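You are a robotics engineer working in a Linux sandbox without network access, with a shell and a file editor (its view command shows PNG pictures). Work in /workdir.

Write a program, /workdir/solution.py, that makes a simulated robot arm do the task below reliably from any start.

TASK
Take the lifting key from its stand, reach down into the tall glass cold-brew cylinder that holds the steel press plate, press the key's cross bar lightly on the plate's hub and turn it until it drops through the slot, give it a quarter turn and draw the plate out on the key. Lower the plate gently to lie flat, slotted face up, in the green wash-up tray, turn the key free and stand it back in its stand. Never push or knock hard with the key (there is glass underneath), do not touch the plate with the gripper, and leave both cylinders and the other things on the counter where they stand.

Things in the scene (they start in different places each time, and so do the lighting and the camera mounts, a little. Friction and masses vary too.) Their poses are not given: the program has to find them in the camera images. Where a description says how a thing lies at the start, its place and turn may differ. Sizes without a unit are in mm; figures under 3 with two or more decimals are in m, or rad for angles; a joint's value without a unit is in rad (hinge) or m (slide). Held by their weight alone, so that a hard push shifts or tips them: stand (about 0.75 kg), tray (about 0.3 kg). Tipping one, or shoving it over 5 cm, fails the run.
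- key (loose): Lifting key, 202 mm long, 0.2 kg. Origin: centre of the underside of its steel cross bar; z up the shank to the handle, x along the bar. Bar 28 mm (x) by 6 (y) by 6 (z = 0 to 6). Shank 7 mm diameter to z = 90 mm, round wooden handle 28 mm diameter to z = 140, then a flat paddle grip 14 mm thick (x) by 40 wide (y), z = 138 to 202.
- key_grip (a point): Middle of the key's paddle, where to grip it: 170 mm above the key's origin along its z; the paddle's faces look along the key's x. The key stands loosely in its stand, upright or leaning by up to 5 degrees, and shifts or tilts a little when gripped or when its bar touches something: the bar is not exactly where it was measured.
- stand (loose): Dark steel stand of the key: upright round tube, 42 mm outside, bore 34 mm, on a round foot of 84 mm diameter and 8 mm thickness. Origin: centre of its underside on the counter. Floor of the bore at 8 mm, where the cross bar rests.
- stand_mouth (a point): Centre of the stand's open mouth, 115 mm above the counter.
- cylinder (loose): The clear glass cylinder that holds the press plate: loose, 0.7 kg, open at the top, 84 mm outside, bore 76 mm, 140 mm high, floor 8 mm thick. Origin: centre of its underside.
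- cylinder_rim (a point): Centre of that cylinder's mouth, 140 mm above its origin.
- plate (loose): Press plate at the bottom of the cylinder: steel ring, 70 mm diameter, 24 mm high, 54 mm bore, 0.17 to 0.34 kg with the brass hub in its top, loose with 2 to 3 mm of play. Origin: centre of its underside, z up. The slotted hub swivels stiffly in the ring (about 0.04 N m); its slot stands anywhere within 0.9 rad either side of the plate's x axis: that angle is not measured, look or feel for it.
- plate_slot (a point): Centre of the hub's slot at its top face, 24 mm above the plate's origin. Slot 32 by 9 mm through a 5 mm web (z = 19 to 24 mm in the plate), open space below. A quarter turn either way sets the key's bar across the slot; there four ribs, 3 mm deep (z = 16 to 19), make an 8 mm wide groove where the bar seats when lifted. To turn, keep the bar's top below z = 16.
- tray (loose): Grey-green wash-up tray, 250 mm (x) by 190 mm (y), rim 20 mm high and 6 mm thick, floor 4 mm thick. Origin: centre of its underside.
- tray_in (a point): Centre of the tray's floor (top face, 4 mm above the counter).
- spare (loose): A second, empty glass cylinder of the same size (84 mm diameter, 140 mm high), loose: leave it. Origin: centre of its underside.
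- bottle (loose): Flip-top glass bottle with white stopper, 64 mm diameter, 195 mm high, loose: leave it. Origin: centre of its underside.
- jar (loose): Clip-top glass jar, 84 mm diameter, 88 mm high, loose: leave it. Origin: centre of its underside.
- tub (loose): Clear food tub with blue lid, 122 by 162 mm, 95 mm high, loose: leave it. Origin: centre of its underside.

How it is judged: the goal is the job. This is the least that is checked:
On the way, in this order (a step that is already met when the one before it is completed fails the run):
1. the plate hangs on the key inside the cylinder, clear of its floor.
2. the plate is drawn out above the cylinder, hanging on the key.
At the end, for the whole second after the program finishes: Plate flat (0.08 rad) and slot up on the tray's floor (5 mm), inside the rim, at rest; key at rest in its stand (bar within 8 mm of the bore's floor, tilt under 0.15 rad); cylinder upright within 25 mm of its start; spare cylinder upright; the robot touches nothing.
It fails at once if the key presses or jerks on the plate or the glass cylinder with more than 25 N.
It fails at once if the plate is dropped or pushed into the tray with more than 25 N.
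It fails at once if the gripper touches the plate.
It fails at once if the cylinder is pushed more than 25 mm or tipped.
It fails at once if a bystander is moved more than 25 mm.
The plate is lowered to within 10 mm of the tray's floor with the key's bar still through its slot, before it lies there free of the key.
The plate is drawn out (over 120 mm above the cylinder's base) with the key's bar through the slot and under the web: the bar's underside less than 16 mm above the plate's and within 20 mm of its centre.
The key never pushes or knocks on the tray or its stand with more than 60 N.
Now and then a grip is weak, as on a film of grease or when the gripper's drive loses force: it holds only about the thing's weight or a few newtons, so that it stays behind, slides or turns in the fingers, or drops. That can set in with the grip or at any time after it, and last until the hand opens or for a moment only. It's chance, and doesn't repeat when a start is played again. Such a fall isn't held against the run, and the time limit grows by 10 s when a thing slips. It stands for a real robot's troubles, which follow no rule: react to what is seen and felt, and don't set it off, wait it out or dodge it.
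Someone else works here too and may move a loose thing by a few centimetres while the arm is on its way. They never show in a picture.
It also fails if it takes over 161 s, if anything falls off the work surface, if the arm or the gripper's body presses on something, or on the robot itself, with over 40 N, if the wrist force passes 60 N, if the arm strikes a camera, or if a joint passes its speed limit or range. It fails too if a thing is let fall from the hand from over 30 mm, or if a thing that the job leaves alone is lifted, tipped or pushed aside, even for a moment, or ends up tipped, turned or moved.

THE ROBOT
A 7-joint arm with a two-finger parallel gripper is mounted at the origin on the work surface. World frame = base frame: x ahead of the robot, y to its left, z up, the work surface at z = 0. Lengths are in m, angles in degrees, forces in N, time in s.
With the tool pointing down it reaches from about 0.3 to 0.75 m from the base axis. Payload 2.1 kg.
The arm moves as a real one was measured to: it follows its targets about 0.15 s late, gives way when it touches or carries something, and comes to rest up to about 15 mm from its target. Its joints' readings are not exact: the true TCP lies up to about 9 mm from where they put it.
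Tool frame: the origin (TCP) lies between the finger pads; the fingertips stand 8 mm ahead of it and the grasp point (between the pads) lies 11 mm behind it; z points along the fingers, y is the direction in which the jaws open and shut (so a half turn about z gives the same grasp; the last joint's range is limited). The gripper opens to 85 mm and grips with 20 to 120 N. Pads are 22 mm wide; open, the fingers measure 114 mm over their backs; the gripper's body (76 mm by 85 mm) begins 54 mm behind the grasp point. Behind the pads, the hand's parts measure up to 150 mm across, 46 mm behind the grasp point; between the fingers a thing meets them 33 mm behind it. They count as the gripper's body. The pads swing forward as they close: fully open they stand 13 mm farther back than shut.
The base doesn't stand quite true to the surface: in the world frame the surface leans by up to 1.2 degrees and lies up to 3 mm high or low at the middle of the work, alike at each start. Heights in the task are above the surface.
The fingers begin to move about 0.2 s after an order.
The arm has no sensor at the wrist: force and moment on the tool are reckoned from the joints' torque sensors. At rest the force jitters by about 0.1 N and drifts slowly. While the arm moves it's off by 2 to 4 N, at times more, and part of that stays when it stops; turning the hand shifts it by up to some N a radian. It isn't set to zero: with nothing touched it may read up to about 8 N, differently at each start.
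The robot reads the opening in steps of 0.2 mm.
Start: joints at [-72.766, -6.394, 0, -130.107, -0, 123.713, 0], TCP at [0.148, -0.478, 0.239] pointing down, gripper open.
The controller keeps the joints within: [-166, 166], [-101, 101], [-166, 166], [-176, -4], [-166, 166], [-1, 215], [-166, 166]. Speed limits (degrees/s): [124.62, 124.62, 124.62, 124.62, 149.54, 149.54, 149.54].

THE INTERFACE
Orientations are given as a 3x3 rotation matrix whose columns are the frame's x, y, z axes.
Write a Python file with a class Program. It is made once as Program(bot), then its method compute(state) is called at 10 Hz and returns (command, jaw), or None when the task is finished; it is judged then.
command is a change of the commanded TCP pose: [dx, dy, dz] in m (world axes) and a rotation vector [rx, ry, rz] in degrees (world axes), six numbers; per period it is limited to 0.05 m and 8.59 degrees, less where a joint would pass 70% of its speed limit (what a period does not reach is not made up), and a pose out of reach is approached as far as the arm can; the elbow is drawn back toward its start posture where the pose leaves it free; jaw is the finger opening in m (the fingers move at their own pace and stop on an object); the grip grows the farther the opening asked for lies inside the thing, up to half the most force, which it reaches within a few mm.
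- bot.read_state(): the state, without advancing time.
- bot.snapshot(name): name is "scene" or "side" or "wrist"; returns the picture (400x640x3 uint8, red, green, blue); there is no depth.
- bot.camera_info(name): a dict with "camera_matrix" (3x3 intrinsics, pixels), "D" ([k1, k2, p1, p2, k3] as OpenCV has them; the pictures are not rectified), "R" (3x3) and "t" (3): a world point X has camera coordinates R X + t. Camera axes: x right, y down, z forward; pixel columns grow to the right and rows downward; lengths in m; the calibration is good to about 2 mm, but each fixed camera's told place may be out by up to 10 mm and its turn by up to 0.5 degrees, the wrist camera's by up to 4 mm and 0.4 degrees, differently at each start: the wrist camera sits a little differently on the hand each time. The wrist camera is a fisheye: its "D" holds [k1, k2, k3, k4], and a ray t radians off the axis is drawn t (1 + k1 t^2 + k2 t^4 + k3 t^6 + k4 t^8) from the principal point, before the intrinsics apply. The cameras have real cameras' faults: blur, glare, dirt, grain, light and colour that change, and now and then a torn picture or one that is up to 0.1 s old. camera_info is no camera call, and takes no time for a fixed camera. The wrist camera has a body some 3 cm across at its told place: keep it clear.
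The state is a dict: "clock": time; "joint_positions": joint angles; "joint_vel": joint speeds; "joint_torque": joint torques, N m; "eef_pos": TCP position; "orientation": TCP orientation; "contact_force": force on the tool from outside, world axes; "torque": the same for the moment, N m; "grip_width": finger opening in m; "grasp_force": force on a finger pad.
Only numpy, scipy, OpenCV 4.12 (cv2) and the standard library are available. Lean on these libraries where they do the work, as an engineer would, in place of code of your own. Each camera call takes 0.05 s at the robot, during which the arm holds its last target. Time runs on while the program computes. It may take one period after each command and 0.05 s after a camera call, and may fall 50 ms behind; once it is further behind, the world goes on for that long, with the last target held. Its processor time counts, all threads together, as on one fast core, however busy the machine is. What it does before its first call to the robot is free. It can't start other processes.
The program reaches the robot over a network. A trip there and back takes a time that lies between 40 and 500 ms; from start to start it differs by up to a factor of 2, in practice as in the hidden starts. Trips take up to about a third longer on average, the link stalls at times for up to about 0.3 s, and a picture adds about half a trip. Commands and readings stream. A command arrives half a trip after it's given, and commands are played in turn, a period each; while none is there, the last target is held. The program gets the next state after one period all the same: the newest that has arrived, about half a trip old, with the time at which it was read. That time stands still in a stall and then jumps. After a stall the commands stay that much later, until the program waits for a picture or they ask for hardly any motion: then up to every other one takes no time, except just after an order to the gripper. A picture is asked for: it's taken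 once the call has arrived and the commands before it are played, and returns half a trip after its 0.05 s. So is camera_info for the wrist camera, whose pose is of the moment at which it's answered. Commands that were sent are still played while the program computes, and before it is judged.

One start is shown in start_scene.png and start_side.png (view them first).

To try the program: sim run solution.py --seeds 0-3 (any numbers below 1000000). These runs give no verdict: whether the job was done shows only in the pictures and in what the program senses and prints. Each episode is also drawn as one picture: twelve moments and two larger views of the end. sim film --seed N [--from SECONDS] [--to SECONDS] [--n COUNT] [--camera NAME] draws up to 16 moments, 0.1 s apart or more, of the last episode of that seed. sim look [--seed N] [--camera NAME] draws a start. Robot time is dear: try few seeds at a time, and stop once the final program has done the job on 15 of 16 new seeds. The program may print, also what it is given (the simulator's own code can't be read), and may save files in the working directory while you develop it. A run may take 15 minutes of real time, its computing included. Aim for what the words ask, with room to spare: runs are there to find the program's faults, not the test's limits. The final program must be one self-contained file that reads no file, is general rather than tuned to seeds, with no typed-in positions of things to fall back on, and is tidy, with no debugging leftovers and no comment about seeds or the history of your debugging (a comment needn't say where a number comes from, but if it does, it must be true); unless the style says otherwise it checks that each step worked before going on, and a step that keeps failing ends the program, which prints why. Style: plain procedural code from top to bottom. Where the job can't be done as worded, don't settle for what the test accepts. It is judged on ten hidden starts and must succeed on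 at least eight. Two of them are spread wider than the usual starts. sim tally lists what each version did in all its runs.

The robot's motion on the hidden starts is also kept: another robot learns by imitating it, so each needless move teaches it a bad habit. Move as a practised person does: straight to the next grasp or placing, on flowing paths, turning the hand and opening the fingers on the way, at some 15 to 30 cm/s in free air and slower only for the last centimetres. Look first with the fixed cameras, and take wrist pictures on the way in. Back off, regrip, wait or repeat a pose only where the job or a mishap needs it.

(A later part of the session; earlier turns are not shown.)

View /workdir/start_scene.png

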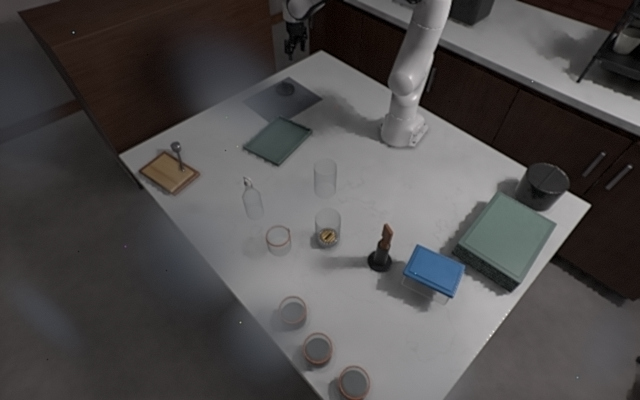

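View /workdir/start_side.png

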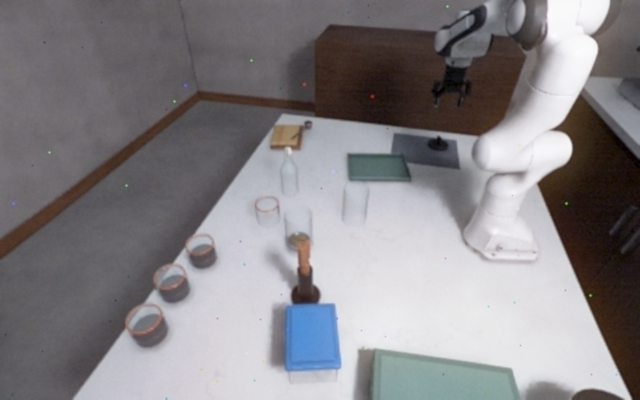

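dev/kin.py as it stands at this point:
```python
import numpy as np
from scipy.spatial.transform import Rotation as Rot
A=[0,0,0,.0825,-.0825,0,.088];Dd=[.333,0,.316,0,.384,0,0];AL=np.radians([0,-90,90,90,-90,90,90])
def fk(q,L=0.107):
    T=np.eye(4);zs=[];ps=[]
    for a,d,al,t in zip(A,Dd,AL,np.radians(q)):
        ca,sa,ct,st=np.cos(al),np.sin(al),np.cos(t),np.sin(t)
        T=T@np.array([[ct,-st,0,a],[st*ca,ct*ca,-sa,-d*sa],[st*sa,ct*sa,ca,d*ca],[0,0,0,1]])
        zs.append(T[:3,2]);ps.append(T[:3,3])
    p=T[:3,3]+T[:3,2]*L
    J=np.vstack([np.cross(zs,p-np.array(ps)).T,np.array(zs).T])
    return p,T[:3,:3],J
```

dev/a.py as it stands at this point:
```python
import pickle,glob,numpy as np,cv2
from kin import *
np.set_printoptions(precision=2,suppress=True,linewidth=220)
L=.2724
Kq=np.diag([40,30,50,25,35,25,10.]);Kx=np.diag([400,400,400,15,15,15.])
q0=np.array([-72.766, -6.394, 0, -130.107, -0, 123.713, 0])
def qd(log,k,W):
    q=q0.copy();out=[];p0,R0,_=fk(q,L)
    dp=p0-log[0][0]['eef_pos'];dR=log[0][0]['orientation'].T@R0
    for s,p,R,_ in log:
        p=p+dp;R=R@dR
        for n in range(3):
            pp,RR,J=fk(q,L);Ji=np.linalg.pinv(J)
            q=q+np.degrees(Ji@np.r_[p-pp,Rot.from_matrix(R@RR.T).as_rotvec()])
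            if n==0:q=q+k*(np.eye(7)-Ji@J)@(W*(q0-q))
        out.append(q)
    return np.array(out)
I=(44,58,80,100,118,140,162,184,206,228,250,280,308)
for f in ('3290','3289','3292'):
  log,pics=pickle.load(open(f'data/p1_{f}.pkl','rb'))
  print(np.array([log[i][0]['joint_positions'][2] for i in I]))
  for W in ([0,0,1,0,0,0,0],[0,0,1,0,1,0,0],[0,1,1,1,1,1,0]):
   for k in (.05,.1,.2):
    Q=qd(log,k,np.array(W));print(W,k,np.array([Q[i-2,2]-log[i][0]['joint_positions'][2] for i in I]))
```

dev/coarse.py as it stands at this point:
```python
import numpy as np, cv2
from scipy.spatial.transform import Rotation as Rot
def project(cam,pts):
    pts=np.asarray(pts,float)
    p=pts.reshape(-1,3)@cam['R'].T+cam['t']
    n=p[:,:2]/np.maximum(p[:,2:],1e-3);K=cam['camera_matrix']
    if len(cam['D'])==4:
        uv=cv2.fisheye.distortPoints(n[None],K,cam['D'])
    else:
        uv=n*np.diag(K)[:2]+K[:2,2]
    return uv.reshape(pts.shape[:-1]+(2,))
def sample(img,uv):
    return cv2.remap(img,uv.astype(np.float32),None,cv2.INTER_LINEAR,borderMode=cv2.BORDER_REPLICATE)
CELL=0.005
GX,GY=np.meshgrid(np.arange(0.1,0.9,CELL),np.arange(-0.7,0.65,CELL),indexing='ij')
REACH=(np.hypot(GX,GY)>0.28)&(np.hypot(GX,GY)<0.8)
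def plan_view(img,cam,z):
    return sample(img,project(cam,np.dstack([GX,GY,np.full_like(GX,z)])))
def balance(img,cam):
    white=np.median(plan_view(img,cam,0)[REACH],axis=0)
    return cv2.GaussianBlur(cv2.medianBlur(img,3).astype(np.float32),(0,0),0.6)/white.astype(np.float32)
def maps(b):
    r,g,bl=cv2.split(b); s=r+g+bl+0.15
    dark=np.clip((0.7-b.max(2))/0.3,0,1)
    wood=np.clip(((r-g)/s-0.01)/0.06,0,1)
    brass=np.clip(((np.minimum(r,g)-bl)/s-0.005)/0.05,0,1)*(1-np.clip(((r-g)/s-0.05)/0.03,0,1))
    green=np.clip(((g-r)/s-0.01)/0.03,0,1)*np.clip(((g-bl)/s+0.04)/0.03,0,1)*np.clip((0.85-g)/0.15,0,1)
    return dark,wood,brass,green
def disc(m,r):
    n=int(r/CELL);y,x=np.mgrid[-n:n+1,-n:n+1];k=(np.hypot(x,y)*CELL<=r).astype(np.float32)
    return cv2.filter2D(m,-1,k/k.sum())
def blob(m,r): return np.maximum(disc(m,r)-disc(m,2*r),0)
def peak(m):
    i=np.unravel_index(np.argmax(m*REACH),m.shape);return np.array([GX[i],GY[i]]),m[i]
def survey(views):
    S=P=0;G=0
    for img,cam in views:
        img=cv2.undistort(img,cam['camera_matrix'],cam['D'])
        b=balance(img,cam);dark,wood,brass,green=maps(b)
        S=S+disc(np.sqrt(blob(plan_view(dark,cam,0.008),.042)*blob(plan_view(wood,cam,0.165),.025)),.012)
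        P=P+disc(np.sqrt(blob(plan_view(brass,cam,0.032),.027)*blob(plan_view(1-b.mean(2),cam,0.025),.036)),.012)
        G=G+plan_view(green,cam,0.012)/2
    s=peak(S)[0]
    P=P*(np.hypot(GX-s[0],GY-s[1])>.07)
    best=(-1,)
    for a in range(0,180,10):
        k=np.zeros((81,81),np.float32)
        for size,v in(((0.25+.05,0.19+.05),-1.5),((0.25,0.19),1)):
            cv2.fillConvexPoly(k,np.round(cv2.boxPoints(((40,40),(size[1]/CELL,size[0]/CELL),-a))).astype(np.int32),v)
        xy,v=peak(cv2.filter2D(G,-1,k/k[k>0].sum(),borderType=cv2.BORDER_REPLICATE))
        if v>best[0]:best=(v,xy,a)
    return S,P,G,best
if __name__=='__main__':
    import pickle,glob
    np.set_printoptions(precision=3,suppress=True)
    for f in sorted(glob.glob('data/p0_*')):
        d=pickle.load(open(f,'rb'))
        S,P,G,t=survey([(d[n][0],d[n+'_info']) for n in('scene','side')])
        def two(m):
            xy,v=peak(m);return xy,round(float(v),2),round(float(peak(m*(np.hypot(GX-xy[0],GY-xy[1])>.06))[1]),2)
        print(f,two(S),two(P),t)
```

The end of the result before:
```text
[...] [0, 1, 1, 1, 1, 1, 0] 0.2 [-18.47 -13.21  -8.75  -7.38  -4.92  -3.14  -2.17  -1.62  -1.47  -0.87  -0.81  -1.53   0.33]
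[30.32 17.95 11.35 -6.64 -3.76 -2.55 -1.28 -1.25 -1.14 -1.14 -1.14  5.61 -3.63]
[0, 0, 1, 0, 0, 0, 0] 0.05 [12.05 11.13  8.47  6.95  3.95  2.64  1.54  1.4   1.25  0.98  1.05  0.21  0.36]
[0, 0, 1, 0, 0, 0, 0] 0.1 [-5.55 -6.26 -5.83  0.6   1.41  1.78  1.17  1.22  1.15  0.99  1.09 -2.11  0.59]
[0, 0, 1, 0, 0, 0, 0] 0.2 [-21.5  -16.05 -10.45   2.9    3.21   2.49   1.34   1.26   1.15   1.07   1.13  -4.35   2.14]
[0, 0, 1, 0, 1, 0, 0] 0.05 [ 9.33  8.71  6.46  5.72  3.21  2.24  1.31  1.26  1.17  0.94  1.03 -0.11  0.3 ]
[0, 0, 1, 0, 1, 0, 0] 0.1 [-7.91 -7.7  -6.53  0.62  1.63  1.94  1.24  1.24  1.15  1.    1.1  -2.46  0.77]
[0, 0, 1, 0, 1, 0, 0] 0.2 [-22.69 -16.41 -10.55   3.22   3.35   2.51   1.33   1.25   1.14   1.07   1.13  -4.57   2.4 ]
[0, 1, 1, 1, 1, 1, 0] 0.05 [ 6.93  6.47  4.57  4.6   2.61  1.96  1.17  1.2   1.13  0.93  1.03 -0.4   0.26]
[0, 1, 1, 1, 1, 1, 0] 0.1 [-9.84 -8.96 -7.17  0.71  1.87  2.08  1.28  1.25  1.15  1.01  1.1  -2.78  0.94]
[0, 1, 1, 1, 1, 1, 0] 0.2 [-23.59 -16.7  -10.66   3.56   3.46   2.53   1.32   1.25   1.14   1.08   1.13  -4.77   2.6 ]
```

```bash
cd /workdir; cat > dev/fit.py <<'E'
import pickle,numpy as np
from kin import *
from scipy.optimize import least_squares
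np.set_printoptions(precision=2,suppress=True,linewidth=220)
L=.2724
Kq=np.diag([40,30,50,25,35,25,10.]);Kx=np.diag([400,400,400,15,15,15.])
Kqd=np.diag([4,6,5,5,3,2,1.]);Kxd=np.diag([37,37,37,2,2,2.])
q0=np.array([-72.766, -6.394, 0, -130.107, -0, 123.713, 0])
def qd(log,k):
    q=q0.copy();out=[];p0,R0,_=fk(q,L);W=np.array([0,0,1,0,0,0,0])
    dp=p0-log[0][0]['eef_pos'];dR=log[0][0]['orientation'].T@R0
    for s,p,R,_ in log:
        p=p+dp;R=R@dR
        for n in range(3):
            pp,RR,J=fk(q,L);Ji=np.linalg.pinv(J)
            q=q+np.degrees(Ji@np.r_[p-pp,Rot.from_matrix(R@RR.T).as_rotvec()])
            if n==0:q=q+k*(np.eye(7)-Ji@J)@(W*(q0-q))
        out.append(q)
    return np.array(out)
for f,dl in (('3290',5),('3289',4),('3292',5)):
    log,_=pickle.load(open(f'data/p1_{f}.pkl','rb'))
    Q=qd(log,.065);q=np.array([l[0]['joint_positions'] for l in log]);v=np.array([l[0]['joint_vel'] for l in log])
    T=[];V=[]
    for i in list(range(124,250)):
        J=fk(q[i],L)[2]
        T.append((J.T@Kx@J+Kq)@np.radians(Q[i-dl]-q[i])-(J.T@Kxd@J+Kqd)@np.radians(v[i]));V.append((q[i+1]-q[i-1])/.2)
    T=np.array(T);V=np.array(V)
    for j in range(7):
        print(f,j+1,'+',np.percentile(T[V[:,j]>.15,j],[10,50,90]) if (V[:,j]>.15).any() else None,'-',np.percentile(T[V[:,j]<-.15,j],[10,50,90]) if (V[:,j]<-.15).any() else None,'range',T[:,j].min().round(2),T[:,j].max().round(2))
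    for i in (140,162,184,206,228,250): print('   ',((log[i][0]['eef_pos']-log[i-1][1])*1000))
E
python3 dev/fit.py
```

```text
3290 1 + [0.58 0.98 1.32] - None range 0.3 1.39
3290 2 + [-0.19 -0.11 -0.03] - [-1.47 -1.38 -1.29] range -1.55 -0.01
3290 3 + None - [-1.02 -0.12  0.04] range -1.05 0.38
3290 4 + [1.07 1.74 2.07] - [-0.7  -0.46  0.16] range -1.04 2.35
3290 5 + None - None range 0.57 1.08
3290 6 + [1.54 1.6  1.61] - None range -0.91 1.62
3290 7 + [0.3  0.31 0.34] - None range -0.15 0.34
    [-6.38 -4.57  0.76]
    [-6.2  -4.92  0.66]
    [ 0.31 -3.57 -2.72]
    [ 5.84 -2.55 -3.9 ]
    [ 5.52 -1.17 -3.85]
    [-1.07 -2.1  -0.55]
3289 1 + [0.8  1.24 1.62] - None range 0.64 1.64
3289 2 + [-0.16 -0.08 -0.05] - [-1.45 -1.44 -1.4 ] range -1.46 0.01
3289 3 + None - [-0.51 -0.01  0.51] range -0.81 0.64
3289 4 + [1.28 1.98 2.23] - [-0.81 -0.53  0.24] range -0.86 2.34
3289 5 + None - None range 1.01 1.25
3289 6 + [1.6  1.65 1.65] - None range -0.87 1.65
3289 7 + [0.3  0.32 0.33] - None range -0.08 0.33
    [-3.52 -8.63  0.81]
    [-2.79 -8.01  0.54]
    [ 2.13 -3.76 -2.6 ]
    [ 6.6   0.49 -4.05]
    [ 5.55  0.19 -3.76]
    [ 0.61 -4.11 -0.69]
3292 1 + None - [-1.8  -1.28 -1.04] range -1.93 -0.44
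3292 2 + [-0.12 -0.05  0.06] - [-1.57 -1.48 -1.39] range -1.6 0.12
3292 3 + [0.78 1.18 1.48] - None range -0.42 1.64
3292 4 + [1.18 1.76 2.17] - [-0.86 -0.54  0.09] range -1.11 2.48
3292 5 + None - None range -0.92 0.01
3292 6 + [1.48 1.55 1.59] - None range -0.9 1.61
3292 7 + [0.3  0.33 0.34] - None range -0.09 0.34
    [-6.93 -1.49  0.73]
    [-6.8  -0.79  0.61]
    [-0.55  0.35 -2.15]
    [ 5.6   1.27 -3.73]
    [ 5.23  1.94 -3.67]
    [-1.08  1.07 -0.99]
```

```bash
cd /workdir; cat > dev/vis.py <<'E'
import cv2
import numpy as np
from scipy.optimize import least_squares
from scipy.spatial.transform import Rotation as Rot

UP = np.array([0.0, 0.0, 1.0])


def ring(radius, *heights):
    a = np.linspace(0, 2 * np.pi, 48, endpoint=False)
    return np.vstack([np.c_[radius * np.cos(a), radius * np.sin(a), np.full(len(a), z)] for z in heights])


def block(dx, dy, *heights):
    return np.array([[x * dx / 2, y * dy / 2, z] for x in (-1, 1) for y in (-1, 1) for z in heights])


BAR = block(0.028, 0.006, 0, 0.006)
SHANK = ring(0.0035, 0.006, 0.090)
HANDLE = ring(0.014, 0.090, 0.140)
PADDLE = block(0.014, 0.040, 0.138, 0.202)
FOOT = ring(0.042, 0, 0.008)
TUBE = ring(0.021, 0.008, 0.115)
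HUB = ring(0.027, 0)
SLOT = block(0.032, 0.009, 0)


def turn(yaw):
    return Rot.from_rotvec(yaw * UP)


def place(points, pose):
    """pose: position, turn about z, lean about x and y."""
    lean = Rot.from_rotvec([pose[4], pose[5], 0])
    return (lean * turn(pose[3])).apply(points) + pose[:3]


def project(cam, points):
    p = points.reshape(-1, 3) @ cam["R"].T + cam["t"]
    flat = p[:, :2] / np.maximum(p[:, 2:], 1e-3)
    K = cam["camera_matrix"]
    if len(cam["D"]) == 4:
        pixels = cv2.fisheye.distortPoints(flat[None], K, cam["D"])
    else:
        pixels = flat * np.diag(K)[:2] + K[:2, 2]
    return pixels.reshape(points.shape[:-1] + (2,))


def sample(image, pixels):
    return cv2.remap(image, pixels.astype(np.float32), None, cv2.INTER_LINEAR, borderMode=cv2.BORDER_REPLICATE)


def plan_view(image, cam, centre, half, cell):
    """The picture redrawn on the level plane through centre."""
    n = round(half / cell)
    grid = np.dstack([*np.mgrid[-n:n + 1, -n:n + 1] * cell, np.zeros((2 * n + 1,) * 2)]) + centre
    return sample(image, project(cam, grid)), grid


def balance(image, cam, centre, half):
    """Scale the colours so that the counter around centre is (1, 1, 1)."""
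    image = image.astype(np.float32)
    patch = plan_view(image, cam, np.r_[centre[:2], 0], half, half / 20)[0].reshape(-1, 3)
    light = patch.sum(axis=1)
    low, high = np.percentile(light, [45, 85])
    return image / np.maximum(np.median(patch[(light >= low) & (light <= high)], axis=0), 1)


def tints(image):
    r, g, b = cv2.split(cv2.GaussianBlur(image, (0, 0), 0.8))
    total = r + g + b + 0.15
    def ramp(v, low, high):
        return np.clip((v - low) / (high - low), 0, 1)
    red, yellow = (r - g) / total, (np.minimum(r, g) - b) / total
    return dict(dark=ramp(np.maximum(np.maximum(r, g), b), 0.75, 0.45),
                wood=ramp(red, 0.02, 0.08) * ramp(red - yellow, -0.06, -0.02),
                brass=ramp(yellow, 0.01, 0.07) * ramp(red - yellow, 0.03, 0.0),
                green=ramp(-red, 0.01, 0.04) * ramp((g - b) / total, -0.04, -0.01) * ramp(g, 0.85, 0.7))


def hull(cam, part, pose):
    pixels = project(cam, place(part, pose)).astype(np.float32)
    order = cv2.convexHull(pixels, returnPoints=False)[:, 0]
    return part[order], pixels[order]


def outline(cam, part, pose, hidden_by=()):
    """Points along a convex part's silhouette (in its own frame), their pixels and outward normals."""
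    corners, pixels = hull(cam, part, pose)
    corners, pixels = np.vstack([corners, corners[:1]]), np.vstack([pixels, pixels[:1]])
    sides = np.diff(pixels, axis=0)
    run = np.r_[0, np.cumsum(np.linalg.norm(sides, axis=1))]
    at = np.arange(0.5, run[-1], 1.5)
    points = np.column_stack([np.interp(at, run, c) for c in corners.T])
    along = sides[np.searchsorted(run, at) - 1]
    normals = along[:, ::-1] * [1, -1] / np.linalg.norm(along, axis=1, keepdims=True)
    pixels = project(cam, place(points, pose))
    free = np.ones(len(at), bool)
    for shape in hidden_by:
        free &= np.array([cv2.pointPolygonTest(shape, tuple(p), True) < -1.5 for p in pixels])
    return points[free], pixels[free], normals[free]


def find_edges(image, pixels, normals, reach):
    """Where image falls most steeply along each normal, and how steeply."""
    steps = np.arange(-reach - 1, reach + 1.01, 0.25)
    spots = pixels[:, None] + steps[:, None] * normals[:, None]
    side = normals[:, None, ::-1] * [1, -1]
    profile = sum(sample(image, spots + k * side) for k in (-1, 0, 1)) / 3
    fall = profile[:, :-6] - profile[:, 6:]
    fall = np.linalg.norm(fall, axis=2) if fall.ndim == 3 else fall
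    steps = steps[3:-3]
    best = np.argmax(fall * np.exp(-0.5 * (steps / reach) ** 2), axis=1)
    weight = np.maximum(fall - 0.5 * fall[np.arange(len(best)), best][:, None], 0)
    weight *= np.abs(steps - steps[best][:, None]) <= 1.5
    shift = (weight * steps).sum(axis=1) / (weight.sum(axis=1) + 1e-9)
    return pixels + shift[:, None] * normals, np.maximum(fall[np.arange(len(best)), best], 0)


def fit(cam, model, start, spread, reaches=(5, 3, 2, 2)):
    """Fit model(x) -> [(part, pose, edge image, parts hiding it)] to the picture's edges.

    spread is how far x is expected to lie from start. Returns x and each part's share of matching edge."""
    start, spread = np.array(start, float), np.array(spread, float)
    z = np.zeros(len(start))
    for reach in reaches:
        found = []
        for part, pose, image, covers in model(start + z * spread):
            points, pixels, normals = outline(cam, part, pose, [hull(cam, *c)[1] for c in covers])
            if len(points) == 0:
                found.append((points, pixels, normals, np.zeros(0)))
                continue
            edges, strength = find_edges(image, pixels, normals, reach)
            found.append((points, edges, normals, np.clip(strength / (np.percentile(strength, 60) + 0.02), 0, 1)))
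        def misses(z):
            return [((project(cam, place(points, item[1])) - edges) * normals).sum(axis=1) if len(points) else np.zeros(0)
                    for item, (points, edges, normals, _) in zip(model(start + z * spread), found)]
        def cost(z):
            miss = np.concatenate(misses(z))
            scale = 0.25 * reach
            soft = np.sign(miss) * scale * np.sqrt(np.log1p((miss / scale) ** 2))
            return np.r_[soft * np.concatenate([f[3] for f in found]), z]
        z = least_squares(cost, z, method="lm", max_nfev=4 * (len(z) + 1), xtol=1e-2).x
    shares = [np.mean((np.abs(m) < 1) & (f[3] > 0.3)) if len(m) else 0.0 for m, f in zip(misses(z), found)]
    return start + z * spread, shares


def search(cam, tint, parts, pose, radius, yaws=(0.0,), holes=()):
    """Slide the parts' silhouette over a tint map; returns the best pose at the same height and its score."""
    best = (-1.0, pose)
    middle = place(parts[0], pose).mean(axis=0)
    cell = np.linalg.norm(cam["R"] @ middle + cam["t"]) / cam["camera_matrix"][0, 0]
    half = 2.2 * np.linalg.norm(parts[0] - parts[0].mean(axis=0), axis=1).max()
    view = plan_view(tint, cam, middle, half + radius, cell)[0]
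    grid = plan_view(tint, cam, middle, half, cell)[1]
    lookup = project(cam, grid)
    for yaw in yaws:
        trial = np.r_[pose[:3], yaw, pose[4:]]
        mask = np.zeros(tint.shape, np.uint8)
        for group, value in ((parts, 255), (holes, 0)):
            for part in group:
                cv2.fillConvexPoly(mask, np.round(hull(cam, part, trial)[1] * 16).astype(np.int32), value, shift=4)
        shape = sample(mask, lookup).astype(np.float32) / 255
        near = cv2.dilate(shape, np.ones((9, 9)))
        score = cv2.matchTemplate(view, 2 * shape - near, cv2.TM_CCORR) / shape.sum()
        _, top, _, (j, i) = cv2.minMaxLoc(score)
        if top > best[0]:
            trial[:2] += (np.array([i, j]) - (np.array(score.shape) - 1) / 2) * cell
            best = (top, trial)
    return best[1], best[0]


def wood_edges(image):
    return cv2.GaussianBlur(image[..., 0] - (image[..., 1] + image[..., 2]) / 2, (0, 0), 0.6)


def see_key_in_stand(image, cam, guess):
    image = balance(image, cam, guess, 0.15)
    tint = tints(image)
    wood, dark = wood_edges(image), -cv2.GaussianBlur(np.log(image.mean(axis=2) + 0.1), (0, 0), 0.6)
    guess = np.r_[guess[:2], 0, 0, 0, 0]
    key, score = search(cam, tint["wood"], [PADDLE], guess + [0, 0, 0.008, 0, 0, 0], 0.07, np.arange(18) * np.pi / 18)
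    stand, s2 = search(cam, np.maximum(tint["dark"], tint["wood"]), [FOOT, TUBE], np.r_[key[:2], 0, 0, 0, 0], 0.025)
    def poses(x):
        stand = np.r_[x[:3], 0, 0, 0]
        key = np.r_[x[:3] + [0, 0, 0.008], x[3:6]]
        key[:2] += x[6:8] - place(np.array([0, 0, 0.107]), key)[:2] + key[:2]
        return stand, key
    def model(x):
        stand, key = poses(x)
        return [(PADDLE, key, wood, [(HANDLE, key)]),
                (ring(0.014, 0.112, 0.140), key, wood, [(PADDLE, key)]),
                (FOOT, stand, dark, [(TUBE, stand), (PADDLE, key)]),
                (TUBE, stand, dark, [(FOOT, stand), (PADDLE, key)])]
    off = key[:2] - stand[:2]
    x, shares = fit(cam, model, np.r_[stand[:3], key[3], -off[1] / 0.2, off[0] / 0.2, off * 0.2],
                    [.01, .01, .008, .3, .05, .05, .002, .002], (7, 5, 3, 2, 2))
    return poses(x), (score, s2, shares), model(x)


def see_hub(image, cam, guess, radius):
    image = balance(image, cam, guess, 0.15)
    tint = tints(image)
    brass = cv2.GaussianBlur((image[..., 0] + image[..., 1]) / 2 - image[..., 2], (0, 0), 0.6)
    hub, score = search(cam, tint["brass"], [HUB], np.r_[guess[:3], 0, 0, 0], radius)
    def model(x):
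        return [(HUB, np.r_[x, 0, 0], brass, []), (SLOT, np.r_[x, 0, 0], -brass, [])]
    x, _ = fit(cam, lambda x: model(x)[:1], hub[:4], [.005, .005, .01, 1], (4, 2))
    yaws = np.arange(60) * np.pi / 60
    line = np.array([[u, v, 0] for u in np.linspace(-.014, .014, 15) for v in (-.002, 0, .002)])
    x[3] = yaws[np.argmin([sample(brass, project(cam, place(line, np.r_[x[:3], a, 0, 0]))[None]).mean() for a in yaws])]
    x, shares = fit(cam, model, x, [.005, .005, .01, .2], (2, 2))
    return x, (score, shares), model(x)
E
cat > dev/draw.py <<'E'
from vis import *
def draw(img,cam,items,S=4,box=None,gain=True,H=50):
    ps=[outline(cam,p,pose,[hull(cam,*c)[1] for c in cov])[1] for p,pose,_,cov in items]
    a=np.vstack(ps);c=((a.min(0)+a.max(0))/2).astype(int) if box is None else np.array(box)
    x0,y0=np.clip(c-H,0,[640-2*H,400-2*H]);im=img[y0:y0+2*H,x0:x0+2*H].astype(np.float32)
    im=(im*200/np.percentile(im,90)).clip(0,255).astype(np.uint8)
    im=cv2.resize(im[...,::-1],None,fx=S,fy=S,interpolation=cv2.INTER_CUBIC)
    for p in a: cv2.circle(im,tuple(np.round((p-[x0,y0]+.5)*S-.5).astype(int)),1,(0,255,0),-1)
    return im
def mosaic(L,n,f='pics/x.png'):
    L=L+[L[0]*0]*(-len(L)%n)
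    cv2.imwrite(f,np.vstack([np.hstack(L[i:i+n]) for i in range(0,len(L),n)]))
E
cat > dev/a.py <<'E'
import pickle,glob,time
from draw import *
np.set_printoptions(precision=2,suppress=True,linewidth=220)
L=[]
for f in sorted(glob.glob('data/p1_*')):
    log,pics=pickle.load(open(f,'rb'))
    for tag,n,im,cam,st in pics[2:]:
        t=time.process_time()
        if tag[0]=='k':
            (s,k),q,items=see_key_in_stand(im,cam,st['eef_pos']);print(tag,s[:3]*1000,k[:3]*1000,np.degrees(k[3:]),np.array([q[0],q[1],*q[2]]),time.process_time()-t)
        else:
            h,q,items=see_hub(im,cam,np.r_[st['eef_pos'][:2],.032],.06);print(tag,h[:3]*1000,np.degrees(h[3]),np.array([q[0],*q[1]]),time.process_time()-t)
        L.append(draw(im,cam,items,3,H=55))
mosaic(L,6)
E
OMP_NUM_THREADS=1 python3 dev/a.py
```

View /workdir/pics/x.png

```text
k30 [581.57 200.14  -0.77] [587.25 201.15   7.23] [-9.51  0.   -4.02] [0.71 0.81 0.88 0.26 0.97 0.  ] 0.797555639
k245 [580.62 201.86  -1.26] [587.43 203.3    6.74] [-9.23  0.28 -4.23] [0.81 0.84 0.86 0.08 0.96 0.83] 0.664224605
k245r [580.71 206.38  -0.09] [586.21 208.05   7.91] [170.15   0.64  -3.99] [0.64 0.85 0.63 0.38 1.   0.18] 0.5061120269999999
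c245 [438.58 362.79  26.86] 7.753101381983052 [0.86 1.   1.  ] 0.08413697800000008
c205 [437.56 363.69  27.31] 8.154374922224541 [0.84 1.   1.  ] 0.06464303799999982
c205r [436.46 369.53  28.25] 8.593503436728021 [0.84 1.   1.  ] 0.06463395900000002
k30 [678.48  75.04  -5.48] [681.49  71.93   2.52] [24.55 -2.3  -3.36] [0.63 0.81 0.64 0.61 1.   0.33] 0.3762067870000001
k245 [676.68  79.86  -6.73] [677.19  78.55   1.27] [25.2  -1.   -2.26] [0.62 0.84 0.64 0.42 1.   0.9 ] 0.5331483149999996
k245r [675.3   81.17  -5.1 ] [669.44  78.26   2.9 ] [24.35 -1.53 -0.54] [0.65 0.84 0.68 1.   1.   0.  ] 0.4549919969999996
c245 [508.83  63.52  24.24] 120.10357343046387 [0.89 1.   1.  ] 0.07809892800000018
c205 [508.46  64.57  24.76] 119.45279540669374 [0.87 1.   0.98] 0.12335129800000022
c205r [507.5   65.54  23.9 ] 119.8128866247054 [0.88 1.   1.  ] 0.06524087399999967
k30 [502.03 356.17  -2.9 ] [504.56 356.56   5.1 ] [ 2.44 -0.37 -3.43] [0.79 0.69 0.82 0.68 0.96 0.  ] 0.37472262899999986
k245 [498.76 358.97  -0.65] [500.37 358.89   7.35] [ 2.27 -0.21 -3.02] [0.85 0.69 0.72 0.5  1.   0.5 ] 0.5402080140000001
k245r [496.46 359.26   0.25] [496.7  359.02   8.25] [175.79  -0.3   -2.58] [0.81 0.77 0.7  0.48 0.98 0.  ] 0.38654246100000034
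c245 [621.88  62.9   27.95] 48.136777357039385 [0.65 0.96 0.97] 0.09609376999999952
c205 [621.79  63.59  28.72] 48.570075252506285 [0.76 0.94 0.98] 0.05929550699999986
c205r [617.83  64.09  30.19] 47.92419640444336 [0.62 1.   0.88] 0.07569723900000014
```

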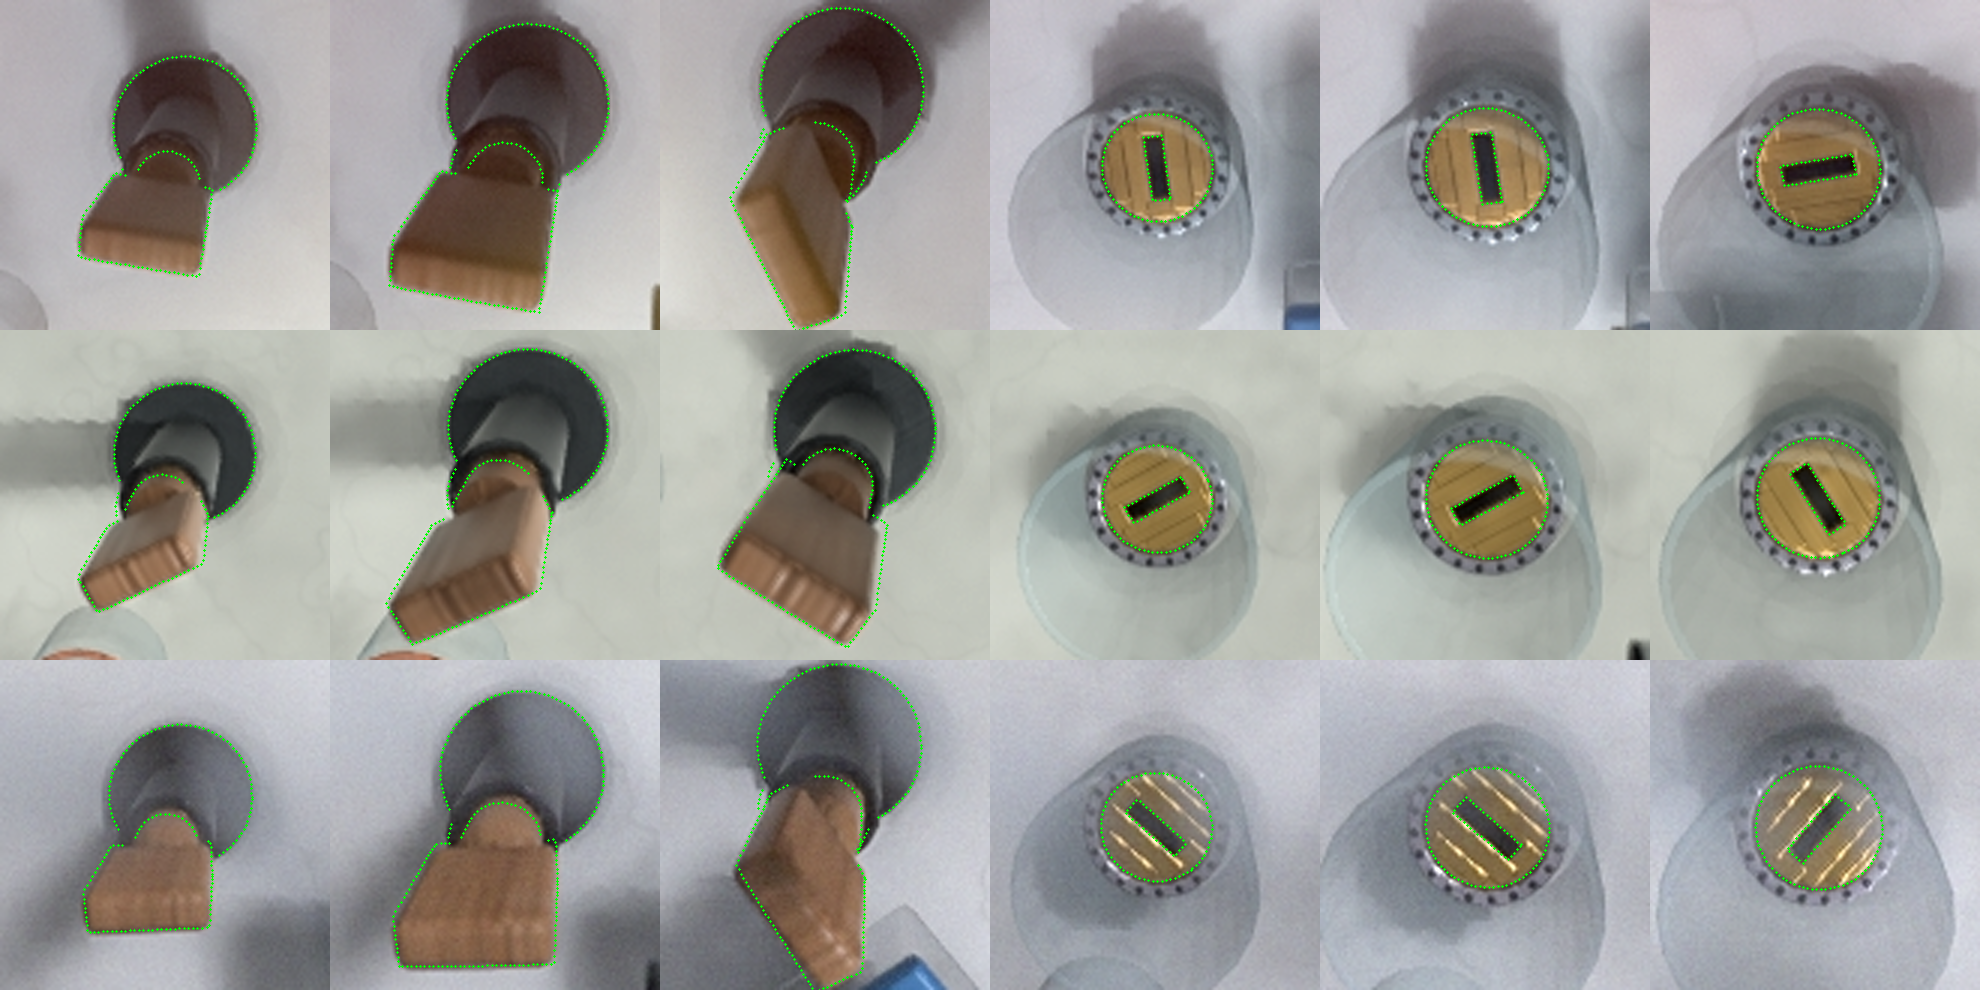

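```bash
cd /workdir; python3 - <<'E'
s=open('dev/vis.py').read()
s=s.replace('''PADDLE = block(0.014, 0.040, 0.138, 0.202)''','''BALL = np.vstack([ring(0.003 * np.cos(a), 0.003 * np.sin(a))[::6] for a in np.radians([-90, -45, 0, 45, 90])])
PADDLE = (block(0.008, 0.034, 0.141, 0.199)[:, None] + BALL).reshape(-1, 3)''')
open('dev/vis.py','w').write(s)
E
OMP_NUM_THREADS=1 python3 dev/a.py | grep ^k
cat > dev/arm.py <<'E'

LINKS = [(0, 0.333, 0), (0, 0, -90), (0, 0.316, 90), (0.0825, 0, 90), (-0.0825, 0.384, -90), (0, 0, 90), (0.088, 0, 90)]
JOINT_STIFFNESS = np.diag([40.0, 30, 50, 25, 35, 25, 10])
TOOL_STIFFNESS = np.diag([400.0, 400, 400, 15, 15, 15])
FRICTION = np.array([0.6, 0.65, 0.6, 1.15, 0.7, 1.15, 0.25])
GRIP_HEIGHT = 0.178


def matrix(pose):
    T = np.eye(4)
    T[:3, :3] = (Rot.from_rotvec([pose[4], pose[5], 0]) * turn(pose[3])).as_matrix()
    T[:3, 3] = pose[:3]
    return T


def pose_of(T, near_yaw=0.0):
    lean = Rot.align_vectors([T[:3, 2]], [UP])[0]
    yaw = (lean.inv() * Rot.from_matrix(T[:3, :3])).as_rotvec()[2]
    return np.r_[T[:3, 3], nearest(yaw, near_yaw, 2 * np.pi), lean.as_rotvec()[:2]]


def nearest(angle, to, period=np.pi):
    return to + (angle - to + period / 2) % period - period / 2


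def twist(to, start):
    return np.r_[to[:3, 3] - start[:3, 3], Rot.from_matrix(to[:3, :3] @ start[:3, :3].T).as_rotvec()]


SEAT = np.array([[0, 1, 0, 0], [1, 0, 0, 0], [0, 0, -1, GRIP_HEIGHT - 0.011], [0, 0, 0, 1.0]])


def tool(state):
    T = np.eye(4)
    T[:3, :3], T[:3, 3] = state["orientation"], state["eef_pos"]
    return T


def arm_model(state):
    frame, origin, axes, origins = Rot.identity(), np.zeros(3), [], []
    for (a, d, alpha), q in zip(LINKS, state["joint_positions"]):
        frame = frame * Rot.from_euler("x", alpha, degrees=True)
        origin = origin + frame.apply([a, 0, d])
        frame = frame * Rot.from_euler("z", q, degrees=True)
        axes.append(frame.apply(UP))
        origins.append(origin)
    J = np.vstack([np.cross(axes, state["eef_pos"] - np.array(origins)).T, np.transpose(axes)])
    return J, J.T @ TOOL_STIFFNESS @ J + JOINT_STIFFNESS


def where(arm):
    return pose_of(tool(arm.state) @ SEAT @ matrix(arm.held), arm.aim[3])


def step(arm, aim):
    J, K = arm_model(arm.state)
    back = np.linalg.inv(SEAT @ matrix(arm.held))
    target = matrix(aim) @ back
    moved = np.linalg.pinv(J) @ twist(target, matrix(arm.aim) @ back)
    arm.drag = np.clip(arm.drag + moved / 0.001, -1, 1)
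    arm.eased += np.clip(arm.drag - arm.eased, -0.7, 0.7)
    lead = J @ np.linalg.solve(K, arm.load + FRICTION * arm.eased)
    target[:3, 3] += lead[:3]
    target[:3, :3] = Rot.from_rotvec(lead[3:]).as_matrix() @ target[:3, :3]
    change = twist(target, arm.sent)
    change /= max(1, np.linalg.norm(change[:3]) / 0.045, np.linalg.norm(change[3:]) / 0.14)
    arm.sent[:3, 3] += change[:3]
    arm.sent[:3, :3] = Rot.from_rotvec(change[3:]).as_matrix() @ arm.sent[:3, :3]
    arm.aim = np.array(aim, float)
    arm.state = yield np.r_[change[:3], np.degrees(change[3:])], arm.jaw


def hold(arm, seconds):
    for _ in range(round(seconds * 10)):
        arm.state = yield np.zeros(6), arm.jaw


def anchor(arm):
    """At rest: take the measured pose as the start of the next move."""
    J, K = arm_model(arm.state)
    travel = arm.state["joint_positions"] - arm.rested
    arm.eased = np.where(np.abs(travel) < 0.02, 0.8 * arm.eased, arm.eased)
    arm.drag = arm.eased.copy()
    arm.load = K @ np.linalg.pinv(J) @ twist(arm.sent, tool(arm.state)) - FRICTION * arm.eased
    arm.aim = where(arm)
    arm.rested = arm.state["joint_positions"]


def glide(arm, *legs, blend=0.04):
    """Follow legs of (pose, speed) in one flowing move."""
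    scale = np.array([1, 1, 1, 0.2, 0.2, 0.2])
    corners = np.array([arm.aim] + [pose for pose, _ in legs]) * scale
    run = np.r_[0, np.cumsum(np.linalg.norm(np.diff(corners, axis=0), axis=1) + 1e-6)]
    at = np.linspace(0, run[-1], 400)
    width = np.minimum(blend / 2, np.minimum(at, run[-1] - at))
    spread = at[:, None] + width[:, None] * np.linspace(-1, 1, 15)
    path = np.column_stack([np.interp(spread, run, c).mean(axis=1) for c in corners.T])
    limit = np.array([speed for _, speed in legs])[np.clip(np.searchsorted(run, at) - 1, 0, None)]
    limit[[0, -1]] = 0
    speed = np.sqrt((limit ** 2 + 2 * 0.45 * np.abs(at[:, None] - at)).min(axis=1))
    time = np.r_[0, np.cumsum(2 * np.diff(at) / (speed[1:] + speed[:-1]))]
    for t in np.linspace(0, time[-1], max(3, int(np.ceil(time[-1] * 10))) + 1)[1:]:
        yield from step(arm, np.array([np.interp(t, time, c) for c in path.T]) / scale)


def settle(arm):
    ready = arm.state["clock"] + arm.trip + 0.2
    for _ in range(25):
        before = arm.state
        yield from hold(arm, 0.1)
        span = arm.state["clock"] - before["clock"]
        change = twist(tool(arm.state) @ SEAT, tool(before) @ SEAT)
        if arm.state["clock"] >= ready and span > 0 and np.linalg.norm(change * [1, 1, 1, .1, .1, .1]) < 0.004 * span:
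            break


def camera(arm, frame=np.eye(4)):
    """The wrist camera as it stands now."""
    T = arm.mount @ np.linalg.inv(tool(arm.state)) @ frame
    return dict(arm.lens, R=T[:3, :3], t=T[:3, 3])


def look(arm):
    yield from hold(arm, 0.3)
    image = arm.bot.snapshot("wrist")
    arm.state = arm.bot.read_state()
    return image


def start_arm(bot):
    before = bot.read_state()["clock"]
    lens = bot.camera_info("wrist")
    state = bot.read_state()
    T = np.eye(4)
    T[:3, :3], T[:3, 3] = lens["R"], lens["t"]
    arm = SimpleNamespace(bot=bot, state=state, lens=lens, mount=T @ tool(state), trip=state["clock"] - before,
                          sent=tool(state), held=np.zeros(6), aim=np.array([0, 0, 0, -np.pi, 0, 0]), jaw=0.06,
                          drag=np.zeros(7), eased=np.zeros(7), load=np.zeros(7), rested=state["joint_positions"])
    arm.aim = where(arm)
    return arm
E
cat > dev/rec.py <<'E'

import pickle as _pk, os as _os, traceback as _tb
class _Bot:
    def __init__(s,b): s.b=b;s.pics=[];s.n=0
    def read_state(s): return s.b.read_state()
    def camera_info(s,n):
        i=s.b.camera_info(n);s.pics.append(('info',n,i,s.b.read_state(),s.n));return i
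    def snapshot(s,n):
        im=s.b.snapshot(n);s.pics.append(('pic',n,im,s.b.read_state(),s.n));return im
_P=Program
_calls=[]
def _spy(name):
    f=globals()[name]
    def g(*a,**k):
        import copy
        a0=copy.deepcopy(a);r=f(*a,**k);_calls.append((name,a0,k,copy.deepcopy(r)));return r
    globals()[name]=g
for _n in [n for n in list(globals()) if n.startswith('see_')]: _spy(_n)
_sa=start_arm
_arm=[]
def start_arm(bot):
    a=_sa(bot);_arm.append(a);return a
class Program:
    def __init__(s,bot):
        np.set_printoptions(precision=2,suppress=True,linewidth=200)
        s.b=_Bot(bot);s.p=_P(s.b);s.log=[];s.f='/workdir/data/r_%d.pkl'%_os.getpid();print(s.f)
    def save(s): _pk.dump((s.log,s.b.pics,_calls),open(s.f,'wb'))
    def compute(s,st):
        try: r=s.p.compute(st)
        except Exception: print(_tb.format_exc());r=None
        if _arm:
            a=_arm[0];s.log.append((st,r,a.aim.copy(),a.held.copy(),a.sent.copy()));s.b.n=len(s.log)
        if r is None or len(s.log)%100==0: s.save()
        return r
E
cat > dev/job2.py <<'E'
def job(bot):
    arm=start_arm(bot);print('trip',arm.trip)
    views=[(bot.snapshot(n),bot.camera_info(n)) for n in ('scene','side')]
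    S,P,G,t=C.survey(views);k=C.peak(S)[0];c=C.peak(P)[0]
    az=np.arctan2(k[1],k[0]);yaw=nearest(az-np.pi/2,arm.aim[3],2*np.pi)
    hover=np.r_[k,.085,yaw,0,0]
    yield from glide(arm,(np.r_[.38,-.25,.12,(yaw+arm.aim[3])/2,0,0],.28),(hover,.28),blend=.2)
    im=yield from look(arm)
    print('hover err',(where(arm)-hover)*1000)
    (s,key),q,_=see_key_in_stand(im,camera(arm),k);print(s*1000,key*1000,q)
    yield from settle(arm);anchor(arm)
    key[3]=nearest(key[3],yaw)
    yield from glide(arm,(key+[0,0,.05,0,0,0],.15),(key,.08))
    yield from settle(arm);print('grip err',(where(arm)-key)*1000);anchor(arm)
    yield from look(arm)
    arm.jaw=0
    yield from hold(arm,1.2)
    yield from look(arm);print(arm.state['grip_width'],arm.state['grasp_force'])
    yaw=key[3]
    top=np.r_[c,.165,yaw,0,0]
    yield from glide(arm,(arm.aim+[0,0,.165,0,0,0],.15),(top,.25))
    im=yield from look(arm)
    h,q,_=see_hub(im,camera(arm),np.r_[c,.032],.06);print(h*1000,q)
    yield from settle(arm);print('top err',(where(arm)-top)*1000);anchor(arm)
    yaw=nearest(h[3],yaw)
    g=np.r_[h[:2],h[2]+.022,yaw,0,0]
    yield from glide(arm,(np.r_[h[:2],.145,arm.aim[3],0,0],.1),(g,.1))
    yield from look(arm)
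    yield from settle(arm);print('low err',(where(arm)-g)*1000);anchor(arm)
    for d in ([0,0,0],[2,0,0],[0,0,0],[0,2,0],[0,0,0],[-3,-3,0],[-3,-3,0],[2,-3,-10],[2,-3,-10]):
        t=g+np.r_[d,0,0,0]/1000
        yield from glide(arm,(t,.02))
        yield from settle(arm);print(round(arm.state['clock'],1),d,'err',(where(arm)-t)*1000,arm.eased);anchor(arm)
    im=yield from look(arm)
    t=t+[0,0,0,np.pi/2*np.sign(arm.state['joint_positions'][6]),0,0]
    yield from glide(arm,(t,.2))
    yield from look(arm)
    yield from settle(arm);print('turn err',(where(arm)-t)*1000);anchor(arm)
    t[2]=h[2]-.007
    yield from glide(arm,(t,.02))
    yield from look(arm)
    yield from settle(arm);print('press err',(where(arm)-t)*1000,arm.state['contact_force'])
    t[2]=.17
    yield from glide(arm,(t,.1))
    t[:2]=s[:2]
    yield from glide(arm,(t,.2),(t-[0,0,.03,0,0,0],.1))
    yield from look(arm)
class Program:
    def __init__(s,bot): s.g=job(bot);s.first=True
    def compute(s,st):
        try:
            if s.first: s.first=False;return next(s.g)
            return s.g.send(st)
        except StopIteration: return None
E
(echo "from types import SimpleNamespace"; python3 -c "
s=open('dev/coarse.py').read().split('if __name__')[0]
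print('_d={};exec(%r,_d);C=SimpleNamespace(**_d)'%s)"; cat dev/vis.py dev/arm.py dev/job2.py dev/rec.py) > dev/probe2.py; sim run dev/probe2.py --seeds 1,4,6
```

```text
k30 [581.27 200.18   0.32] [584.93 199.18   8.32] [-9.87 -0.49 -3.19] [0.74 0.81 0.94 0.24 0.99 1.  ] 0.519280763
k245 [580.15 201.94   0.31] [583.23 200.59   8.31] [169.93  -0.45  -2.95] [0.84 0.84 0.96 0.04 0.96 1.  ] 0.692167059
k245r [580.58 206.33   0.3 ] [583.45 206.43   8.3 ] [170.2   -0.09  -2.92] [0.66 0.85 0.98 0.3  1.   0.2 ] 0.42930880000000027
k30 [678.42  75.06  -5.31] [680.16  73.15   2.69] [24.74 -1.77 -2.65] [0.62 0.81 0.89 0.6  1.   0.33] 0.4113680150000003
k245 [676.37  80.03  -5.22] [674.37  80.95   2.78] [25.17 -0.28 -1.26] [0.65 0.83 0.86 0.48 1.   0.83] 0.5623090400000001
k245r [675.2   81.13  -4.31] [668.38  77.27   3.69] [24.15 -2.04 -0.03] [0.68 0.83 0.88 1.   1.   0.  ] 0.5050237439999998
k30 [501.66 356.31  -0.26] [503.43 357.17   7.74] [ 2.63 -0.21 -3.11] [0.84 0.69 1.   0.7  1.   1.  ] 0.4462651849999997
k245 [498.46 359.06   1.14] [498.96 359.66   9.14] [ 2.67  0.02 -2.51] [0.88 0.69 1.   0.52 1.   0.8 ] 0.49391664599999974
k245r [496.31 358.96   2.28] [496.47 358.45  10.28] [ 1.05 -0.54 -2.49] [0.85 0.77 0.85 0.5  0.96 0.  ] 0.4580148579999994
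seed 1: ran (48.38 s, 1.01 s of it while the program computed)
  peaks (forces smoothed over 0.04 s; joint_speed as a share of its limit): {'wrist_N': 4.25, 'joint_speed': 0.37}
  printed:
    /workdir/data/r_6439.pkl
    trip 0.225
    hover err [  9.59   4.43  -3.28  -5.99   5.58 -22.42]
    [581.33 202.39   0.54   0.     0.     0.  ] [ 586.84  200.91    8.54 2967.86  -11.06  -65.89] (0.7598921656608582, 0.8411733508110046, [np.float64(0.9666666666666667), np.float64(0.07407407407407407), np.float64(0.9879518072289156), np.float64(1.0)])
    grip err [-12.46  -7.65  -2.67  -2.7  -14.43  22.94]
    0.013255 58.66868555545807
    [440.65 367.1   26.13 140.01] (0.8155344128608704, [np.float64(1.0), np.float64(1.0)])
    top err [ 1.49 -0.92  0.89 15.24 -3.94 -2.35]
    low err [ -1.39  -0.62  -1.67 -10.82   3.2    3.58]
    23.5 [0, 0, 0] err [ 1.38  5.28  5.25  1.3  -0.92  5.84] [ 0.48  1.    1.    1.   -1.   -1.   -1.  ]
    24.9 [2, 0, 0] err [ 0.35 -4.55 -4.26 -3.36  2.55 -3.96] [-1. -1. -1. -1. -1.  1. -1.]
    26.3 [0, 0, 0] err [-1.17  5.72  4.18 13.07 -4.22  3.62] [ 1.    1.    1.    1.   -0.84 -1.    1.  ]
    27.7 [0, 2, 0] err [ 3.16 -7.94 -4.14 -5.88  0.19 -6.16] [-1. -1. -1. -1.  1.  1.  1.]
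    29.1 [0, 0, 0] err [ 1.07  3.3   4.17  3.31 -6.04  1.36] [ 1.  1.  1.  1.  1. -1.  1.]
    30.5 [-3, -3, 0] err [ -1.33  -3.24  -4.25 -10.7    5.31  -0.7 ] [-1. -1. -1. -1.  1.  1. -1.]
    31.9 [-3, -3, 0] err [-2.19  7.64  4.04  5.06  0.33  6.91] [ 1.  1.  1.  1. -1. -1. -1.]
    33.7 [2, -3, -10] err [-2.26 -4.39 -4.36 -5.53  4.39 -2.15] [-1.  1. -1. -1. -1.  1. -1.]
    35.1 [2, -3, -10] err [ 2.3   4.79  3.94  7.27 -4.71  3.55] [ 1.    1.    1.    1.   -1.   -1.    0.08]
    turn err [-0.6  -6.46 -4.94  5.09 -4.16 -5.33]
    press err [ 1.42 -0.94  8.65  0.48 -4.82 -2.24] [1.78 3.9  4.03]
seed 4: ran (51.5 s, 1.39 s of it while the program computed)
  peaks (forces smoothed over 0.04 s; joint_speed as a share of its limit): {'wrist_N': 10.53, 'joint_speed': 0.47}
  printed:
    /workdir/data/r_6442.pkl
    trip 0.275
    hover err [  8.13  -1.47  -2.14 -17.22 -10.66 -16.19]
    [677.47  76.51  -5.82   0.     0.     0.  ] [676.22  76.73   2.18 434.59 -19.07 -26.77] (0.6405952572822571, 0.8160455226898193, [np.float64(0.8536585365853658), np.float64(0.48), np.float64(1.0), np.float64(0.2)])
    grip err [-13.32  -0.06  -2.72  23.88   5.99  23.81]
    0.013255 59.33904469013214
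    [ 510.69   59.37   20.8  2077.56] (0.8183550834655762, [np.float64(0.8524590163934426), np.float64(0.896551724137931)])
    top err [ 0.05 -3.04  0.28 -1.88 -1.42  5.7 ]
    low err [-1.86  1.44 -1.24 -2.18  6.76  4.87]
    26.0 [0, 0, 0] err [ 0.39  6.28 -0.   -0.02  7.09 -0.68] [-0.24 -0.52  1.   -0.3  -1.    1.    1.  ]
    27.3 [2, 0, 0] err [ 4.23 -2.65  4.75 -9.33  0.28  7.15] [-1.    1.   -1.    1.   -1.   -1.   -0.92]
    28.7 [0, 0, 0] err [-3.77  0.75 -4.64  5.75 -3.19 -5.14] [ 1. -1.  1. -1. -1.  1. -1.]
    30.3 [0, 2, 0] err [ 3.91 -0.74  4.52  4.56 -3.89  5.38] [ 0.31  1.    0.35  1.    1.   -1.    0.95]
    31.7 [0, 0, 0] err [ -3.07  -4.86  -4.39 -10.13   1.07  -4.92] [-1. -1. -1. -1.  1.  1. -1.]
    33.0 [-3, -3, 0] err [2.68 3.44 7.74 1.79 0.16 1.11] [ 1.   -0.84  0.9   1.    0.39 -1.   -1.  ]
    34.5 [-3, -3, 0] err [-3.18 -1.87 -8.09 -1.3   0.84 -1.86] [-1.   -0.62 -1.   -1.   -0.19  1.   -1.  ]
    35.9 [2, -3, -10] err [3.71 2.88 4.86 4.9  0.76 6.08] [ 0.33  1.    0.33  1.   -1.   -1.    1.  ]
    37.3 [2, -3, -10] err [-3.54 -0.91 -4.11 -0.63  1.59 -5.47] [-1. -1. -1. -1. -1.  1.  1.]
    turn err [ 4.14  0.9   4.98 -7.31 -1.74  1.57]
    press err [-0.37 -1.93  5.43 -0.4  -0.37 -9.88] [-3.73  0.54  8.63]
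seed 6: ran (50.41 s, 1.18 s of it while the program computed)
  peaks (forces smoothed over 0.04 s; joint_speed as a share of its limit): {'wrist_N': 4.0, 'joint_speed': 0.36}
  printed:
    /workdir/data/r_6440.pkl
    trip 0.2583
    hover err [  9.03   6.43  -3.77  -4.44  10.77 -21.9 ]
    [499.11 357.86  -0.22   0.     0.     0.  ] [500.24 358.2    7.78  21.7   -8.6  -49.13] (0.8486937284469604, 0.6966539025306702, [np.float64(1.0), np.float64(0.46153846153846156), np.float64(0.8928571428571429), np.float64(0.75)])
    grip err [ -8.32 -13.85  -2.44  -2.17 -29.7   12.71]
    0.013255 58.636788725852966
    [617.81  62.66  27.16 837.46] (0.5838133096694946, [np.float64(1.0), np.float64(1.0)])
    top err [ 5.56  2.3   3.75  1.08 12.89  1.39]
    low err [-9.96  4.89 -2.75  0.34  3.81 13.39]
    26.5 [0, 0, 0] err [ 5.75 -0.69  2.05 -1.37  0.4  -4.61] [-1.  1. -1.  1. -1.  1. -1.]
    27.9 [2, 0, 0] err [-3.28  0.8  -1.86  4.23 -1.47  4.78] [ 0.02 -1.   -0.06 -1.   -1.    1.   -0.55]
    29.1 [0, 0, 0] err [ 0.29 -3.83  0.01 -3.45 -0.96  0.41] [-1.   -1.   -1.   -1.    0.35  1.    0.97]
    30.3 [0, 2, 0] err [-0.77  4.99 -0.23  8.91  3.24  0.5 ] [ 1.   -0.82  1.   -0.86  0.21  1.    1.  ]
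    31.6 [0, 0, 0] err [ 0.33 -0.02  0.52 -2.03  1.93 -0.89] [-1.   -1.   -1.   -0.91 -1.    0.74  1.  ]
    32.8 [-3, -3, 0] err [ 0.22 -1.21 -0.64 -3.63 -1.64 -2.67] [-1. -1. -1. -1. -1.  1. -1.]
    33.6 [-3, -3, 0] err [ 0.36 -1.21 -0.63 -3.64 -1.57 -3.36] [-1.    0.9   0.3   1.    0.87 -1.   -1.  ]
    35.1 [2, -3, -10] err [ 0.3  -2.79  2.61  1.14 -2.76  6.38] [-1.  1.  1.  1.  1.  1. -1.]
    35.9 [2, -3, -10] err [ 0.67 -2.59  2.78  1.42 -2.62  5.59] [ 0.77 -1.    1.   -1.    1.    1.    1.  ]
    turn err [ -0.63   3.45  -4.53   6.7    2.41 -14.87]
    press err [  4.85  -0.52   8.65  -3.66   6.01 -11.03] [-8.65 -2.05  3.67]
seed 1 drawn, picture: /workdir/pics/film_14_1.png
seed 4 drawn, picture: /workdir/pics/film_14_4.png
seed 6 drawn, picture: /workdir/pics/film_14_6.png
3 run
```

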